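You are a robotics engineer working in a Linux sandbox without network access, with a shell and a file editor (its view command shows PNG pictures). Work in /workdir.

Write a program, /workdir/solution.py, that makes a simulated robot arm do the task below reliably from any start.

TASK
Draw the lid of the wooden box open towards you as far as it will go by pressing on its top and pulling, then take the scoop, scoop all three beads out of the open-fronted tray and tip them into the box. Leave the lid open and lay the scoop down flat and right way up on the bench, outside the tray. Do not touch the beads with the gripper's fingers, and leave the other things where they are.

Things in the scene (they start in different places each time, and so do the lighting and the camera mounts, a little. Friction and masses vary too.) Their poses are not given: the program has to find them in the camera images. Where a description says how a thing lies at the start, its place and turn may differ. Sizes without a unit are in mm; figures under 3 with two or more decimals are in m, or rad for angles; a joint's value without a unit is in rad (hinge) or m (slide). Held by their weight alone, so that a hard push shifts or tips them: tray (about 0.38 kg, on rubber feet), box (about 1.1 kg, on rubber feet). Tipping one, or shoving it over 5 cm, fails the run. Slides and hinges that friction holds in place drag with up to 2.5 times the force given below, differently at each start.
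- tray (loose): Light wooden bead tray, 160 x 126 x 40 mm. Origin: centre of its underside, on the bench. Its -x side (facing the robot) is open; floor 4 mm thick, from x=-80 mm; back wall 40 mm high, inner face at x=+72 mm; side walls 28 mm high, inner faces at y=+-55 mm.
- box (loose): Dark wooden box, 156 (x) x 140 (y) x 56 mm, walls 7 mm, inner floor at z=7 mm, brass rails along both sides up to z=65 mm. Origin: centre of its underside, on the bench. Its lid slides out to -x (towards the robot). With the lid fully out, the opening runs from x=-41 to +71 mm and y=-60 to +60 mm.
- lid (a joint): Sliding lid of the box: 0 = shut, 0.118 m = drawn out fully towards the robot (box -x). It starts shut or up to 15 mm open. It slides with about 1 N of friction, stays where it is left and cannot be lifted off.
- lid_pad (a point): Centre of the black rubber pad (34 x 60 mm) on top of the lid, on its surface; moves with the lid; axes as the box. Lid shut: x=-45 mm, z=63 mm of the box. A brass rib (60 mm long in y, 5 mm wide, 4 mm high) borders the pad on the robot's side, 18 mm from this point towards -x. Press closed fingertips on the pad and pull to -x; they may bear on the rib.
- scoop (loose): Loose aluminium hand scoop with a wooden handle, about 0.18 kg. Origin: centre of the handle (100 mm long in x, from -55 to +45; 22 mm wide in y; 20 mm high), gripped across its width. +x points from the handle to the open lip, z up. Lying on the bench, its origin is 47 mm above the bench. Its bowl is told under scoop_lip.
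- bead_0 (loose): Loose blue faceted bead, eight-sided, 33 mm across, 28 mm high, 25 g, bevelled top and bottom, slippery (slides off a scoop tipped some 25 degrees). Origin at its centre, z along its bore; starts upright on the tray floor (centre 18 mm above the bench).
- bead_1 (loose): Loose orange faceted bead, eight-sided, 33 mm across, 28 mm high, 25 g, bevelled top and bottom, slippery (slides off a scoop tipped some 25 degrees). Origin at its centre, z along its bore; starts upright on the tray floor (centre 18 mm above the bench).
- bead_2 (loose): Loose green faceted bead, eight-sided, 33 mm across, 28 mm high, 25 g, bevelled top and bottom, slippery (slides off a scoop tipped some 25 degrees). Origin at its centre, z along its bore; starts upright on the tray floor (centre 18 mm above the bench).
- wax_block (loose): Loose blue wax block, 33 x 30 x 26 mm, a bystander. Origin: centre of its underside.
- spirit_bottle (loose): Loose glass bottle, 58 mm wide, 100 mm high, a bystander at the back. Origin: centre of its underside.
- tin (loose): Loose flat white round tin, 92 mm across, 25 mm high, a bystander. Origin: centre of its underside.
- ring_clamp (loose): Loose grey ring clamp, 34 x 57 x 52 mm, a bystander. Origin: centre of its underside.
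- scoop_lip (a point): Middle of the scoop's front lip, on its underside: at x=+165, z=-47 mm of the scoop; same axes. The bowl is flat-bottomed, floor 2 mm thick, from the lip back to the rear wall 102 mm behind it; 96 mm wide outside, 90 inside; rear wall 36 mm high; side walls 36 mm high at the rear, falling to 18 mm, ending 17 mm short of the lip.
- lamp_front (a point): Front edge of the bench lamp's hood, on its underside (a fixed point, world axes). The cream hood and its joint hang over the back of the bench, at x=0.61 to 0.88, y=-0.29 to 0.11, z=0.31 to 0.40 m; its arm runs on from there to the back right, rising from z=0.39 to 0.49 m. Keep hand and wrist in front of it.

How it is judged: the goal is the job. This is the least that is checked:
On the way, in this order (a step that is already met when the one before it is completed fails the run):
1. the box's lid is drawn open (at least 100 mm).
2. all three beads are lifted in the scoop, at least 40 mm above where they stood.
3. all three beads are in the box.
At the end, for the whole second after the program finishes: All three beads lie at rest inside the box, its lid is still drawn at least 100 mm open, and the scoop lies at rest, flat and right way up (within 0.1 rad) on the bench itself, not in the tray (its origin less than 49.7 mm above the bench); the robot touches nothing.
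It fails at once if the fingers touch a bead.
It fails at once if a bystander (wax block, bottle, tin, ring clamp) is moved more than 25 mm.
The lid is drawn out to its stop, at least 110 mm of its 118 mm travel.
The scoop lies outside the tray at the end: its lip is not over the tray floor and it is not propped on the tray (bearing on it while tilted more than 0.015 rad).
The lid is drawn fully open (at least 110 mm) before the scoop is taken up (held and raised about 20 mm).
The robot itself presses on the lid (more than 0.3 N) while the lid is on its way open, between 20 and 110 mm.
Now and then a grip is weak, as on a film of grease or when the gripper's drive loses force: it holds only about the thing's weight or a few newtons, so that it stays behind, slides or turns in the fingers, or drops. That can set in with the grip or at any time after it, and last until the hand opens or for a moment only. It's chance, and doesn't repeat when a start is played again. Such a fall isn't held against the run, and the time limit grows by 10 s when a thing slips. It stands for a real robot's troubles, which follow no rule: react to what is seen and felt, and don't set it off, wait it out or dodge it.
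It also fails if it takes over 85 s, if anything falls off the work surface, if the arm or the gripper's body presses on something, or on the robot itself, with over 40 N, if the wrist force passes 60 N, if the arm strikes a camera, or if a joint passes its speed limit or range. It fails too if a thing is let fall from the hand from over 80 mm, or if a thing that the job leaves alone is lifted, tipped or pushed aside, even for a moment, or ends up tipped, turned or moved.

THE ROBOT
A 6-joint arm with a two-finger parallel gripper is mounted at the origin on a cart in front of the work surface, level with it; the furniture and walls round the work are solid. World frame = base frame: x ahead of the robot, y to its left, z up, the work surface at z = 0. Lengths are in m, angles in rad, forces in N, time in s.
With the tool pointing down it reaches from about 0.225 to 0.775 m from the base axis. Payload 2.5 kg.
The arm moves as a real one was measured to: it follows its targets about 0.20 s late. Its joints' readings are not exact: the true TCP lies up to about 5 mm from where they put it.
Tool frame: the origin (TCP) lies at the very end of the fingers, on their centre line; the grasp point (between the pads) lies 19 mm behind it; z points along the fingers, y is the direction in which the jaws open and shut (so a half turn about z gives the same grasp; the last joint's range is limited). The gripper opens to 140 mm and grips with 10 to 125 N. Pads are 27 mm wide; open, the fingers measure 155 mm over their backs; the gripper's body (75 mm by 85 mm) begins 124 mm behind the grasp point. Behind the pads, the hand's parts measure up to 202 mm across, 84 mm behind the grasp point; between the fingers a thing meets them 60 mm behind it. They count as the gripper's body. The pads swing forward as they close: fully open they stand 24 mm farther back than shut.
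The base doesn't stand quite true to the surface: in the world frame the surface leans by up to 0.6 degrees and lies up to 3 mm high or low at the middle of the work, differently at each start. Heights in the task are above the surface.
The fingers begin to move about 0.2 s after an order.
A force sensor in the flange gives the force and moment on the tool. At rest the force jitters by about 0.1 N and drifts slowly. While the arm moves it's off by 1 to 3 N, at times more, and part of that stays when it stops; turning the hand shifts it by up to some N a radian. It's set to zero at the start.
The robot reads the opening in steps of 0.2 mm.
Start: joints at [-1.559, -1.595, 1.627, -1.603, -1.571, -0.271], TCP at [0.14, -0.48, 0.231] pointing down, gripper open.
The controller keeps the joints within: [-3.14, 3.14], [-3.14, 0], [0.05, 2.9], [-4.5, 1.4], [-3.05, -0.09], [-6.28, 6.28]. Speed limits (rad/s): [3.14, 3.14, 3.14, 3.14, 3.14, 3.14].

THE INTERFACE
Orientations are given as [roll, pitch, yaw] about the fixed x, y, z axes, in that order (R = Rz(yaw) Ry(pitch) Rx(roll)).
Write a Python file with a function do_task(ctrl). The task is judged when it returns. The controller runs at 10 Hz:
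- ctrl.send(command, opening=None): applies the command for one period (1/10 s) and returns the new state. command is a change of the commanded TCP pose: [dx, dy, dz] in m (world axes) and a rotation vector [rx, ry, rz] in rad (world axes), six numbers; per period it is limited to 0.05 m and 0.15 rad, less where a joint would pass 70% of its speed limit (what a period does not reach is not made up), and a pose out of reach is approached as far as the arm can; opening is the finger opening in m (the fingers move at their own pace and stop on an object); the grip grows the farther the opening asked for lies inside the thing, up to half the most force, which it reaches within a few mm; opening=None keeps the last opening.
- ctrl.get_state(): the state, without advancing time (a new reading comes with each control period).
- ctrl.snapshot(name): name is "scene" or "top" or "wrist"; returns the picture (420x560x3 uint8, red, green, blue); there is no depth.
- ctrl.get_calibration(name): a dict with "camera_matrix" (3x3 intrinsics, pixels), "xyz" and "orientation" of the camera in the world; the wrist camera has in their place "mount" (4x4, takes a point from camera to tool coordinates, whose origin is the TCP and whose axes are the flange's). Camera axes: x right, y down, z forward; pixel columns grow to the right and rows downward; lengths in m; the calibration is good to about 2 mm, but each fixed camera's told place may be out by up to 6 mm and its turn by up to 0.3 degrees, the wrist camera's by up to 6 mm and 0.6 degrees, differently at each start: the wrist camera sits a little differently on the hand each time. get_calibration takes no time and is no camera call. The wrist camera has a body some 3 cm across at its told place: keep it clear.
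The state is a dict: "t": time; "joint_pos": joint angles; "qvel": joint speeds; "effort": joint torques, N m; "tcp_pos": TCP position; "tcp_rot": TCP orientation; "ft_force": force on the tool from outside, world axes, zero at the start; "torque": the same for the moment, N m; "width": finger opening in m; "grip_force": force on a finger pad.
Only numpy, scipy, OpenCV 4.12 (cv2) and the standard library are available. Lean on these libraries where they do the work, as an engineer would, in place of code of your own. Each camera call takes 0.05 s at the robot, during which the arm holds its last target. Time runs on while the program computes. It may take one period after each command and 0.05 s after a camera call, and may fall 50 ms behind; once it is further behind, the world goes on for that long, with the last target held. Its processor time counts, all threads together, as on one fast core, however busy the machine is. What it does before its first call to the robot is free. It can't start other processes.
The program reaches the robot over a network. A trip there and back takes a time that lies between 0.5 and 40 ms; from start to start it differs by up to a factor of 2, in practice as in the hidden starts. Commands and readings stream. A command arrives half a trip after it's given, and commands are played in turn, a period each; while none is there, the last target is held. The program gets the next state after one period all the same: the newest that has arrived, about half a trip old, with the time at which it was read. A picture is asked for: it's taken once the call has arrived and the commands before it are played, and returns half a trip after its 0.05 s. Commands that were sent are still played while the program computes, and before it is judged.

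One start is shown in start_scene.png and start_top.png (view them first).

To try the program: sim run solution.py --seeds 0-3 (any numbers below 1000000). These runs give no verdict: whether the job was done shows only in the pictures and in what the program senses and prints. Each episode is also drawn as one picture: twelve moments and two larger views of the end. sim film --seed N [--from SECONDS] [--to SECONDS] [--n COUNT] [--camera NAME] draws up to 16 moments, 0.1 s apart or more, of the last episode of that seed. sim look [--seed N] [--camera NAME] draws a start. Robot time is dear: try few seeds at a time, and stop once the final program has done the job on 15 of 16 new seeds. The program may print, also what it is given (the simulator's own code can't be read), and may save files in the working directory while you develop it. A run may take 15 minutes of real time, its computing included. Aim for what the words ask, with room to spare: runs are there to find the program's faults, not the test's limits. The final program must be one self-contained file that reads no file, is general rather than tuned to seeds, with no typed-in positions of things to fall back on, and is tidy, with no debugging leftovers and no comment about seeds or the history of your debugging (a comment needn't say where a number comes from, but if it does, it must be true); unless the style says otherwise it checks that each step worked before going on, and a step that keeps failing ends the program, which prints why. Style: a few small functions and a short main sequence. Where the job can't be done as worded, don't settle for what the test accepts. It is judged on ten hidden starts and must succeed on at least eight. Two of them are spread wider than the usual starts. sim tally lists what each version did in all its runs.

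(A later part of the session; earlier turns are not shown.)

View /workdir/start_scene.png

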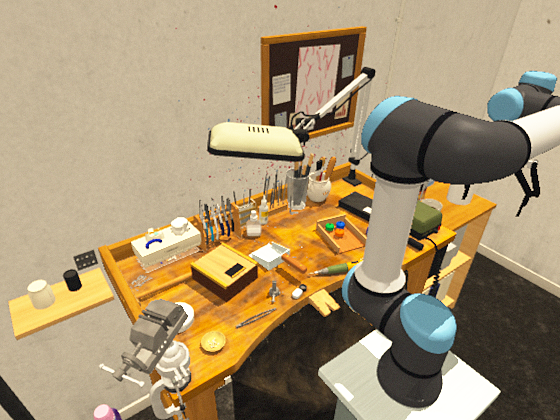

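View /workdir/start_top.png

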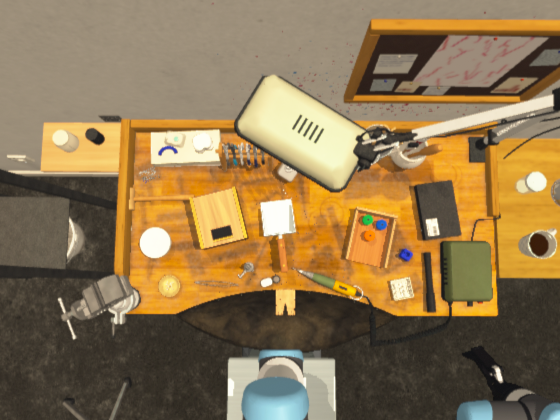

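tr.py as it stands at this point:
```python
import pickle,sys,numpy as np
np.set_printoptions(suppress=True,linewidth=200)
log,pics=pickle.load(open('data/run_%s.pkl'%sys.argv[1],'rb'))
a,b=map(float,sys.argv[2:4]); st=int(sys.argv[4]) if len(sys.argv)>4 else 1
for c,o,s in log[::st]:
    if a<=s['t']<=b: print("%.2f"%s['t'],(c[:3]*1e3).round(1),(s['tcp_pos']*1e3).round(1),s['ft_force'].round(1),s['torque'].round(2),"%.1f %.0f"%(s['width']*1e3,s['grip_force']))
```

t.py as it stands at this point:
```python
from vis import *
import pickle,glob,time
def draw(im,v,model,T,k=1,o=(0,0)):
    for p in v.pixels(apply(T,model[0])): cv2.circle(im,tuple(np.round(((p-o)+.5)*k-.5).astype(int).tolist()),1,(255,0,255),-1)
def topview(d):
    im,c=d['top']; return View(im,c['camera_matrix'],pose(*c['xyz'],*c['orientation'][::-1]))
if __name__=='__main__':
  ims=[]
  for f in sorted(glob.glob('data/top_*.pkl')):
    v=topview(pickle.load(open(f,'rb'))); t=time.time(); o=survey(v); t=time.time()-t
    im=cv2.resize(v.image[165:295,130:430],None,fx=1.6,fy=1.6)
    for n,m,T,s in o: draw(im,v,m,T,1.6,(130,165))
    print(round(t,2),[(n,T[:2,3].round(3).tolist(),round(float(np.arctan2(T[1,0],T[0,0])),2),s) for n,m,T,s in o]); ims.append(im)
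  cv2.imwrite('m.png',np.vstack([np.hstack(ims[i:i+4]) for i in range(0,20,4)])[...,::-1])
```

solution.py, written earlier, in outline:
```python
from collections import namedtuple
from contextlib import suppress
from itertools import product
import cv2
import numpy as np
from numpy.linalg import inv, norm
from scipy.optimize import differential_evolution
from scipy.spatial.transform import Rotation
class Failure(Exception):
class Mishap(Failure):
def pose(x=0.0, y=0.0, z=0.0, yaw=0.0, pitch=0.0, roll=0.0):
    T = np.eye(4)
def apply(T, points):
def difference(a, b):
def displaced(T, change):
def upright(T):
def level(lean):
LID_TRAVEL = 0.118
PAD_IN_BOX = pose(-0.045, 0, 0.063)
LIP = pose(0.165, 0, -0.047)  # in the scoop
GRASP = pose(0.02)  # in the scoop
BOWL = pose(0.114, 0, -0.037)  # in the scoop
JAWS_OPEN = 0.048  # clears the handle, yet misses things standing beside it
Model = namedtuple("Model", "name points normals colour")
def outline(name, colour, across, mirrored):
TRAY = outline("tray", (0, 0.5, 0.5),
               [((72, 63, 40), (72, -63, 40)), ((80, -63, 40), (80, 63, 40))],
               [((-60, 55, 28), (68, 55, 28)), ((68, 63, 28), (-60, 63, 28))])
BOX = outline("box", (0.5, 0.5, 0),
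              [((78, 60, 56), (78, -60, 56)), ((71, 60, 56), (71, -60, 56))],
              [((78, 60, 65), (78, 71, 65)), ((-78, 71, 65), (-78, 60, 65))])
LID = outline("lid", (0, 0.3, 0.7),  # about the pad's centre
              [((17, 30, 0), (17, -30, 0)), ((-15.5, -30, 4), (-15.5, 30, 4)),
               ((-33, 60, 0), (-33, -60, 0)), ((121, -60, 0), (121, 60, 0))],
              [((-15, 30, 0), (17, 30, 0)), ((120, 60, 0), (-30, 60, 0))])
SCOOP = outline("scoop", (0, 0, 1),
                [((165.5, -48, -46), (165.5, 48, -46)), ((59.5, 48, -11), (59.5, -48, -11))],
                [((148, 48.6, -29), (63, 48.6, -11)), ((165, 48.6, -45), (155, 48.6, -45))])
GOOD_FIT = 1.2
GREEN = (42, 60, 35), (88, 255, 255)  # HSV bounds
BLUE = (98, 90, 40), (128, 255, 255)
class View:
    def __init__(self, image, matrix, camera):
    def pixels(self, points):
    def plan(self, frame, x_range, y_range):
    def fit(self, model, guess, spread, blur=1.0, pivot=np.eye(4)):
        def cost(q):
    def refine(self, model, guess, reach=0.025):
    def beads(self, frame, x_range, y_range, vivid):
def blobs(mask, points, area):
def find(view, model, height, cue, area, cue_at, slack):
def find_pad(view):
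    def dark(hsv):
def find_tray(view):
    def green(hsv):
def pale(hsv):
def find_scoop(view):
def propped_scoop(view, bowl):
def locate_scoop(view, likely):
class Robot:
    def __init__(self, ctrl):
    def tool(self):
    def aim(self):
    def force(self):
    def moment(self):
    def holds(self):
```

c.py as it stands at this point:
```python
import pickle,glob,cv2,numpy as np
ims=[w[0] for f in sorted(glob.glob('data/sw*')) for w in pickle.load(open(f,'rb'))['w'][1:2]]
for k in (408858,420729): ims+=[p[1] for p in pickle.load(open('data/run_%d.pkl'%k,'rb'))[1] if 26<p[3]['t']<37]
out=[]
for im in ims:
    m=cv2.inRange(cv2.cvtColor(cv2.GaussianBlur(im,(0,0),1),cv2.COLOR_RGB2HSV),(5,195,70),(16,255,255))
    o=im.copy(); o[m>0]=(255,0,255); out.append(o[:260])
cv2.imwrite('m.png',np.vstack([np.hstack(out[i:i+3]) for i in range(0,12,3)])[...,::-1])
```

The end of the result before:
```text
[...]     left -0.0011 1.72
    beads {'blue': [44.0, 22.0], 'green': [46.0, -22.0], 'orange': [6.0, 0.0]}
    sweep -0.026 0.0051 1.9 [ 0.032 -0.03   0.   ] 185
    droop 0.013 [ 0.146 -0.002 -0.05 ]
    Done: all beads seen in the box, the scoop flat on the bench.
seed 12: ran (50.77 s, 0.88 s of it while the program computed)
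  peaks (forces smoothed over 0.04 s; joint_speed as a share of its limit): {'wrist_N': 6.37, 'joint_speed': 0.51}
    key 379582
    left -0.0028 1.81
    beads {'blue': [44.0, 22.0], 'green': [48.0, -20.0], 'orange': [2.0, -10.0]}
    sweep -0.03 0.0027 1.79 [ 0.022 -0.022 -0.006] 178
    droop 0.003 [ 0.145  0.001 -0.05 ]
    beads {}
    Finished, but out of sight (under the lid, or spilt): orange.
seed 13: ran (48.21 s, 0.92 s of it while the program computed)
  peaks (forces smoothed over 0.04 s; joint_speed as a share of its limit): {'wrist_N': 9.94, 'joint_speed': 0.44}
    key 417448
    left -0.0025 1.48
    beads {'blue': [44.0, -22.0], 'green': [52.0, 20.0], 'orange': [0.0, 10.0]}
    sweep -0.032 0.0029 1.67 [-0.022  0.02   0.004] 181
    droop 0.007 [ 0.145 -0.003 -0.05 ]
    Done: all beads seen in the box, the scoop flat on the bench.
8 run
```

```bash
cd /workdir; python3 - <<'E'
import pickle,cv2,numpy as np
rows=[]
for k in (392774,379582):
    P=pickle.load(open('data/run_%d.pkl'%k,'rb'))[1]
    P=[p for p in P if p[3]['t']>26]; P=[P[i] for i in (0,3,4,5,-2)]
    rows.append(np.hstack([cv2.putText(p[1][:300,100:480,::-1].copy(),"%.1f"%p[3]['t'],(5,25),0,.8,(255,255,255),2) for p in P]))
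cv2.imwrite('m.png',np.vstack(rows))
E
python3 tr.py 394874 22.4 25.6; sed -n '/seed 9/,/seed 10/p' out.txt
```

View /workdir/m.png

```text
22.47 [0. 0. 0.] [402.3 176.6 171.2] [-1.9 -0.2 -2.3] [-0.03  0.26 -0.  ] 19.3 62
22.82 [ 0.   0.  -2.6] [402.3 176.8 171.2] [-2.  -0.5 -2.2] [-0.03  0.26 -0.01] 19.3 62
22.93 [ 0.   0.  -7.1] [402.3 176.8 170.2] [-1.4 -0.4 -1.4] [-0.03  0.25 -0.01] 19.3 62
23.02 [  0.    0.  -10.2] [402.4 176.8 166.7] [-0.9 -0.4 -1.9] [-0.03  0.25 -0.01] 19.3 62
23.12 [  0.    0.  -12.1] [402.5 176.8 160. ] [-1.7 -0.1 -1.8] [-0.03  0.26  0.  ] 19.3 62
23.23 [  0.    0.  -12.8] [402.5 176.8 150.6] [-1.1  0.2 -1.8] [-0.03  0.26  0.01] 19.3 62
23.32 [  0.   -0.  -12.1] [402.5 176.8 139.4] [-1.2 -1.1 -2.2] [-0.04  0.27 -0.01] 19.3 62
23.43 [  0.    0.  -10.2] [402.6 176.8 127.5] [-0.9 -0.1 -3.4] [-0.03  0.27  0.  ] 19.3 62
23.52 [ 0.   0.  -7.1] [402.5 176.8 116. ] [-1.9  0.2 -3. ] [-0.03  0.27  0.  ] 19.3 62
23.62 [ 0.  -0.  -2.6] [402.4 176.8 106.5] [-0.9  0.1 -2.9] [-0.02  0.27 -0.  ] 19.3 62
23.73 [0. 0. 0.] [402.2 176.8  99.9] [-1.8  0.2 -2.9] [-0.03  0.27  0.  ] 19.3 62
23.82 [0. 0. 0.] [402.2 176.8  96.5] [-1.9  0.2 -2.3] [-0.04  0.28 -0.  ] 19.3 62
23.93 [0. 0. 0.] [402.2 176.8  95.1] [-2.3  0.3 -2. ] [-0.04  0.27 -0.  ] 19.3 62
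24.02 [0. 0. 0.] [402.2 176.8  94.5] [-1.9  0.2 -2. ] [-0.04  0.26 -0.  ] 19.3 62
24.12 [ 0.   0.  -0.6] [402.3 176.8  94.3] [-2.1  0.1 -2. ] [-0.03  0.26 -0.  ] 19.3 62
24.23 [-0.   0.  -0.6] [402.3 176.8  94. ] [-2.4 -0.1 -2.2] [-0.04  0.27 -0.  ] 19.3 62
24.32 [ 0.   0.  -0.6] [402.3 176.8  93.6] [-2.2  0.2 -2.2] [-0.03  0.27  0.01] 19.3 62
24.43 [ 0.   0.  -0.6] [402.3 176.8  93.1] [-2.4  0.1 -2. ] [-0.03  0.27  0.  ] 19.3 62
24.52 [ 0.   0.  -0.6] [402.3 176.8  92.5] [-2.2 -0.2 -1.5] [-0.02  0.28  0.  ] 19.3 62
24.62 [ 0.   0.  -0.6] [402.4 176.8  92. ] [-2.7 -0.3  0.1] [0.   0.28 0.01] 19.3 62
24.73 [ 0.   0.  -0.6] [402.5 176.8  91.5] [-3.6 -0.5  2. ] [0.01 0.31 0.01] 19.3 63
24.82 [0.  0.  1.8] [402.6 176.8  91.1] [-4.  -0.5  3.3] [0.02 0.33 0.01] 19.3 63
24.93 [ 0.6  0.1 -0.4] [402.7 176.8  91.3] [-1.8  0.1  0.6] [ 0.15 -0.27  0.  ] 19.3 63
25.02 [ 1.8  0.3 -1.2] [402.9 176.9  91.6] [-2.4  0.3  0.5] [0.11 0.14 0.02] 19.3 63
25.12 [ 2.8  0.5 -1.8] [403.7 177.   91.2] [-3.2  0.3 -0. ] [0.02 0.31 0.01] 19.3 63
25.23 [ 3.6  0.7 -2.4] [405.4 177.4  90.1] [-2.6 -0.1 -0.2] [0.01 0.32 0.01] 19.3 63
25.32 [ 4.3  0.8 -2.8] [408.1 177.8  88.4] [-3.  -0.6  1.3] [0.01 0.34 0.01] 19.3 63
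25.43 [ 4.8  0.9 -3.2] [411.6 178.5  86.1] [-3.9 -0.1  1.6] [0.01 0.36 0.01] 19.3 63
25.52 [ 5.2  1.  -3.4] [415.8 179.3  83.5] [-3.5 -0.8  1.7] [0.01 0.37 0.02] 19.3 63
seed 9: ran (52.54 s, 1.57 s of it while the program computed)
  peaks (forces smoothed over 0.04 s; joint_speed as a share of its limit): {'wrist_N': 8.87, 'joint_speed': 0.48}
  printed:
    inject None
    key 392774
      find lid 1.65 [ 0.564 -0.247  0.063  0.     0.     0.146]
      find tray 1.87 [ 0.547  0.207  0.     0.     0.    -0.034]
      find scoop 2.55 [ 0.482 -0.046  0.047  0.     0.    -0.085]
      fit lid 1.71 [-0.0042 -0.0093  0.0022  0.      0.     -0.0005]
      fit lid 1.65 [-0.0479 -0.0068  0.0039  0.      0.     -0.0025]
    left -0.0023 1.52
      fit tray 1.81 [-0.0038 -0.0055  0.0026  0.      0.      0.0017]
    beads {'blue': [44.0, -24.0], 'green': [42.0, 20.0], 'orange': [-2.0, -12.0]}
      locate 2.11 [ 0.479 -0.054  0.05 ]
      locate 2.19 [ 0.479 -0.056  0.049]
      grip 21.3 {}
      grip 23.5 {'orange': [156.0, 24.0]}
       scores 1.88 1.87 [ 0.     0.    -0.    -0.    -0.    -0.001]
      grip 29.0 {'orange': [150.0, -8.0]}
    sweep -0.034 0.003 1.65 [-0.026  0.02 ] 188
       scores 1.73 1.69 [-0.     0.     0.001  0.     0.009  0.001]
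      grip 31.9 {'blue': [150.0, -26.0], 'green': [146.0, 22.0], 'orange': [128.0, -2.0]}
       scores 1.82 1.81 [ 0.     0.     0.    -0.001  0.006  0.001]
      grip 33.0 {'blue': [150.0, -26.0], 'green': [146.0, 24.0], 'orange': [128.0, 0.0]}
       scores 1.84 1.83 [ 0.     0.    -0.    -0.     0.003  0.001]
      grip 35.6 {'blue': [150.0, -26.0], 'green': [146.0, 22.0], 'orange': [128.0, 0.0]}
      grip 39.1 {}
    droop 0.01 [ 0.145 -0.002 -0.05 ]
      locate 2.03 [ 0.479 -0.054  0.049]
      fit tray 1.71 [ 0.0005 -0.0003 -0.0001  0.      0.     -0.    ]
    beads {}
    Finished, but out of sight (under the lid, or spilt): orange.
seed 10: ran (45.13 s, 0.77 s of it while the program computed)
seed 9 drawn, picture: /workdir/pics/film_55_9.png
seed 10 drawn, picture: /workdir/pics/film_55_10.png
```

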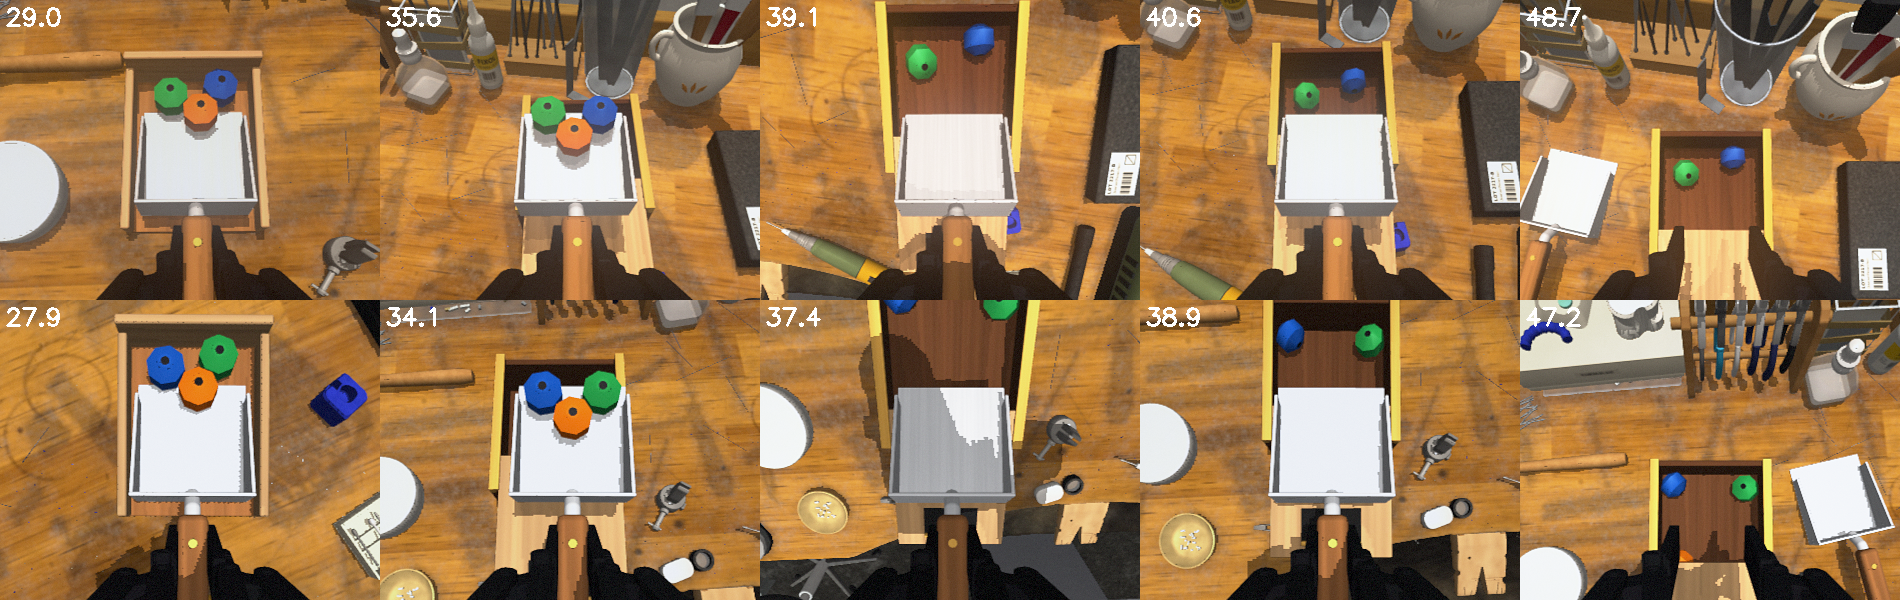

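```bash
cd /workdir; sed -n '1,26p' out.txt; sim film --seed 9 --from 37.2 --to 39 --n 16 --camera wrist
```

```text
seed 3: ran (60.97 s, 2.91 s of it while the program computed)
  peaks (forces smoothed over 0.04 s; joint_speed as a share of its limit): {'wrist_N': 27.05, 'joint_speed': 0.4}
  printed:
    inject (160, 3, 0.03)
    key 394874
      find lid 1.82 [ 0.529 -0.304  0.063  0.     0.     0.116]
      find tray 1.89 [0.548 0.2   0.    0.    0.    0.186]
      find scoop 2.5 [ 0.46  -0.027  0.047  0.     0.     0.122]
      fit lid 1.97 [-0.0009  0.0014  0.0005  0.      0.     -0.0007]
      fit lid 1.82 [-0.0399 -0.0047 -0.0002  0.      0.      0.0062]
    left -0.0008 1.31
      fit tray 2.0 [ 0.0027  0.005   0.0023  0.      0.     -0.0012]
    beads {'blue': [46.0, -22.0], 'green': [-2.0, -2.0], 'orange': [48.0, 20.0]}
      locate 2.42 [ 0.461 -0.023  0.049]
      locate 2.27 [ 0.462 -0.022  0.048]
      grip 20.6 {}
       scores 1.79 1.81 [-0.011 -0.001 -0.01   0.004 -0.056  0.013]
      grip 22.5 {}
      grip 26.7 {'green': [154.0, 0.0]}
    sweep -0.034 0.0106 1.94 [-0.028  0.002  0.03 ] 182
       scores 1.43 1.65 [-0.009  0.     0.021  0.001 -0.08   0.001]
      grip 29.6 {'blue': [150.0, -32.0], 'green': [148.0, 0.0], 'orange': [148.0, 30.0]}
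       scores 1.54 1.68 [-0.001  0.    -0.01   0.002 -0.017  0.001]
      grip 30.7 {'blue': [150.0, -32.0], 'green': [148.0, 0.0], 'orange': [148.0, 30.0]}
       scores 1.57 1.71 [-0.001 -0.    -0.011  0.003 -0.021  0.002]
      grip 33.6 {'blue': [150.0, -32.0], 'green': [148.0, 0.0], 'orange': [148.0, 30.0]}
picture: /workdir/pics/part_1_9.png
```

View /workdir/pics/part_1_9.png

```bash
cd /workdir; python3 tr.py 394874 18.8 22.5
```

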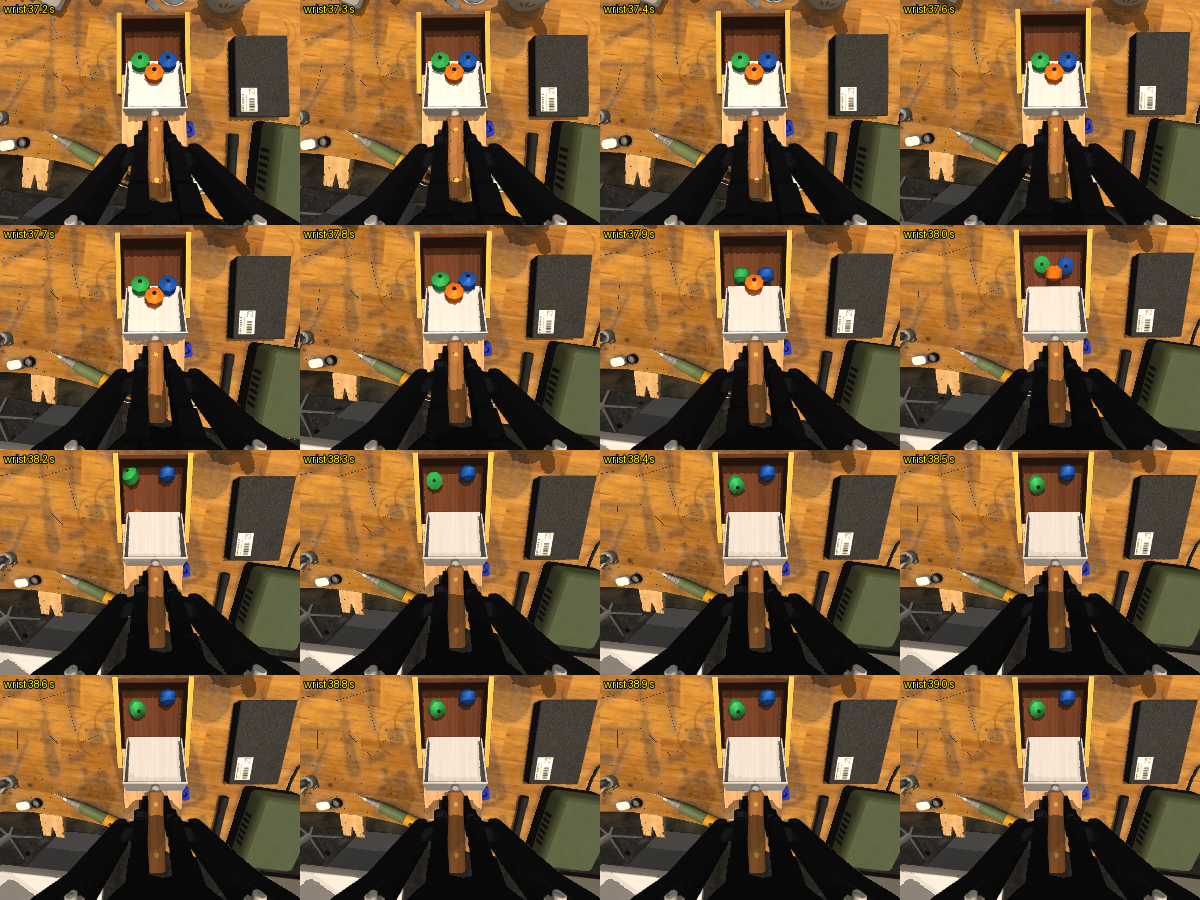

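```text
18.87 [0. 0. 0.] [488.9 -20.2  37.4] [-2.3  0.1 -0.7] [-0.09  0.87  0.  ] 48.1 0
18.97 [0. 0. 0.] [488.9 -20.1  33.9] [-1.8  0.2 -0.5] [-0.09  0.87 -0.  ] 48.1 0
19.07 [0. 0. 0.] [488.9 -20.   32.4] [-1.6 -0.4 -0.7] [-0.09  0.85  0.  ] 48.1 0
19.17 [0. 0. 0.] [488.9 -20.   31.8] [-1.7 -0.4 -0.7] [-0.09  0.84 -0.  ] 48.1 0
19.27 [0. 0. 0.] [488.9 -19.9  31.6] [-2.2 -0.3 -0.2] [-0.1   0.84 -0.01] 29.8 0
19.37 [0. 0. 0.] [489.1 -20.   31.8] [-3.4 -0.3  3.2] [0.12 0.74 0.07] 19.5 63
19.47 [0. 0. 0.] [489.1 -20.   31.7] [-3.8 -0.2  3.8] [0.15 0.8  0.09] 19.5 63
19.57 [0. 0. 0.] [489.1 -20.   31.7] [-4.1 -0.2  3.8] [0.16 0.83 0.1 ] 19.5 63
19.67 [0. 0. 0.] [489.2 -20.   31.8] [-3.8 -0.3  3.5] [0.15 0.78 0.08] 19.5 63
19.90 [0.  0.  4.3] [489.1 -20.   31.8] [-1.3  0.   0.6] [0.11 0.47 0.02] 19.5 62
20.00 [ 0.   0.  11.3] [488.7 -19.9  32.9] [-2.2  0.5 -3. ] [-0.13  1.33  0.01] 19.5 62
20.10 [ 0.  0. 16.] [488.6 -19.9  38.3] [-1.8 -1.  -5.3] [-0.15  1.34  0.  ] 19.5 62
20.20 [ 0.   0.  18.4] [488.8 -20.   48.7] [-2.1 -0.4 -4.8] [-0.14  1.31 -0.  ] 19.5 62
20.30 [ 0.   0.  18.4] [489.1 -20.1  63.2] [-2.7  1.3 -5.1] [-0.13  1.29  0.01] 19.5 62
20.40 [ 0.  0. 16.] [489.3 -20.2  79.9] [-2.6 -0.5 -4.2] [-0.14  1.26  0.  ] 19.5 62
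20.50 [ 0.   0.  11.3] [489.4 -20.3  96.9] [-2.3 -0.3 -1.9] [-0.14  1.23 -0.01] 19.5 62
20.60 [0.  0.  4.3] [489.4 -20.3 111.7] [-1.8 -0.2 -2.3] [-0.14  1.2  -0.  ] 19.5 62
20.77 [-1.6  3.3  0.7] [489.1 -20.1 126.3] [-2.2 -0.7 -2.5] [-0.02  0.87  0.06] 19.5 62
20.87 [-4.5  9.1  2. ] [488.2 -18.7 129.5] [-1.1 -0.6 -2.8] [-0.23  1.18 -0.05] 19.3 62
20.97 [-6.7 13.9  3.1] [485.9 -14.1 131.6] [-1.2 -0.8 -3.7] [-0.25  1.21 -0.07] 19.3 62
21.07 [-8.4 17.7  3.8] [481.7  -5.2 133.9] [-2.1 -1.6 -4.1] [-0.26  1.17 -0.07] 19.3 62
21.17 [-9.4 20.4  4.4] [475.6   8.1 136.9] [-0.6 -1.2 -2.9] [-0.24  1.1  -0.05] 19.3 62
21.27 [-9.9 22.1  4.6] [468.   25.  140.5] [-1.4  0.1 -3.9] [-0.21  1.04 -0.03] 19.3 62
21.37 [-9.9 22.7  4.6] [459.3  44.6 144.5] [-2.1 -0.4 -3.5] [-0.17  0.95 -0.03] 19.3 62
21.47 [-9.5 22.2  4.4] [449.9  65.9 149. ] [-1.9  1.1 -2.4] [-0.13  0.85 -0.01] 19.3 62
21.57 [-8.6 20.6  4. ] [440.4  87.8 153.5] [-2.7  0.2 -1.8] [-0.09  0.73 -0.01] 19.3 62
21.67 [-7.3 17.9  3.4] [431.2 109.2 158. ] [-2.2 -0.1 -1.9] [-0.04  0.63  0.  ] 19.3 62
21.77 [-5.7 14.2  2.6] [422.7 129.1 162. ] [-0.9  0.2 -2.2] [-0.    0.53  0.01] 19.3 62
21.87 [-3.7  9.3  1.7] [415.4 146.5 165.4] [-0.8 -0.4 -2.6] [0.05 0.45 0.01] 19.3 62
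21.97 [-1.3  3.4  0.6] [409.6 160.1 168.1] [-2.1  1.4 -2.7] [0.1  0.38 0.02] 19.3 62
22.07 [0. 0. 0.] [405.7 169.2 169.7] [-1.5  0.8 -3.6] [0.09 0.34 0.01] 19.3 62
22.17 [0. 0. 0.] [403.7 173.7 170.6] [-1.8 -0.8 -3.5] [ 0.03  0.3  -0.01] 19.3 62
22.27 [0. 0. 0.] [402.8 175.6 171. ] [-2.  -0.1 -2.4] [-0.01  0.28 -0.  ] 19.3 62
22.37 [0. 0. 0.] [402.5 176.3 171.1] [-1.7 -0.1 -2.5] [-0.03  0.27 -0.  ] 19.3 62
22.47 [0. 0. 0.] [402.3 176.6 171.2] [-1.9 -0.2 -2.3] [-0.03  0.26 -0.  ] 19.3 62
```

```bash
cd /workdir; cp data/run_394874.pkl data/slip_c.pkl; cat > c5.py <<'E'
import pickle,time,solution as S
from solution import *
from t import draw
np.set_printoptions(suppress=True,linewidth=200); S.print=lambda *a:0
T=lambda s:pose(*s['tcp_pos'],*s['tcp_rot'][::-1])
P=[(View(im,c['camera_matrix'],T(s)@c['mount']),s) for n,im,c,s in pickle.load(open('data/slip_c.pkl','rb'))[1] if n=='wrist' and .012<s['width']<.03]
sc=locate_scoop(P[0][0],pose(.462,-.022,.048,.11)); g=inv(T(P[0][1]))@sc; ims=[]
for v,s in P[:4]:
    a=T(s)@g; print(round(s['t'],1))
    for sp,bl in (((.003,.002,.003,.02,.04,0),1),((.015,.003,.012,.03,.12,0),1.),((.015,.003,.012,.03,.12,.05),1.)):
        t=time.time();f,q=v.fit(SCOOP,a,sp,bl,GRASP); print('  ',round(time.time()-t,2),round(q,2),difference(np.eye(4),inv(a@GRASP)@f@GRASP).round(3),difference(np.eye(4),inv(a@LIP)@f@LIP)[:3].round(4))
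    im=cv2.resize(v.image[60:400,190:400],None,fx=2.2,fy=2.2,interpolation=2); draw(im,v,(SCOOP.points,),a,2.2,(190,60)); ims.append(im)
cv2.imwrite('m.png',np.hstack(ims)[...,::-1])
E
python3 c5.py
```

View /workdir/m.png

```text
19.7
   0.06 2.33 [-0.    -0.    -0.002  0.    -0.016  0.001] [ 0.0005 -0.0001 -0.0001]
   0.09 2.33 [-0.    -0.    -0.002  0.    -0.016  0.002] [ 0.0004 -0.      0.    ]
   0.12 2.33 [-0.    -0.001 -0.002  0.013 -0.014  0.004] [0.0003 0.0004 0.0003]
20.6
   0.05 2.35 [-0.    -0.    -0.001  0.    -0.004  0.002] [-0.0001 -0.0001 -0.0009]
   0.09 2.34 [-0.    -0.    -0.002  0.    -0.011  0.002] [ 0.0002 -0.     -0.0004]
   0.1 2.34 [-0.    -0.    -0.002 -0.    -0.009  0.002] [ 0.0001 -0.     -0.0006]
22.5
   0.09 1.8 [-0.002 -0.    -0.003 -0.     0.04   0.008] [-0.0041  0.0007 -0.0087]
   0.09 1.86 [-0.001 -0.    -0.004 -0.     0.043  0.006] [-0.0034  0.0007 -0.0104]
   0.16 1.8 [-0.011 -0.003 -0.01   0.045 -0.057  0.019] [-0.0084  0.0021 -0.002 ]
26.7
   0.07 2.02 [-0.001 -0.    -0.003 -0.     0.037  0.006] [-0.0031  0.0005 -0.0082]
   0.08 2.03 [-0.001 -0.    -0.005 -0.     0.03   0.006] [-0.0025  0.0006 -0.009 ]
   0.1 2.03 [-0.001 -0.    -0.005  0.001  0.028  0.006] [-0.0025  0.0006 -0.0087]
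```

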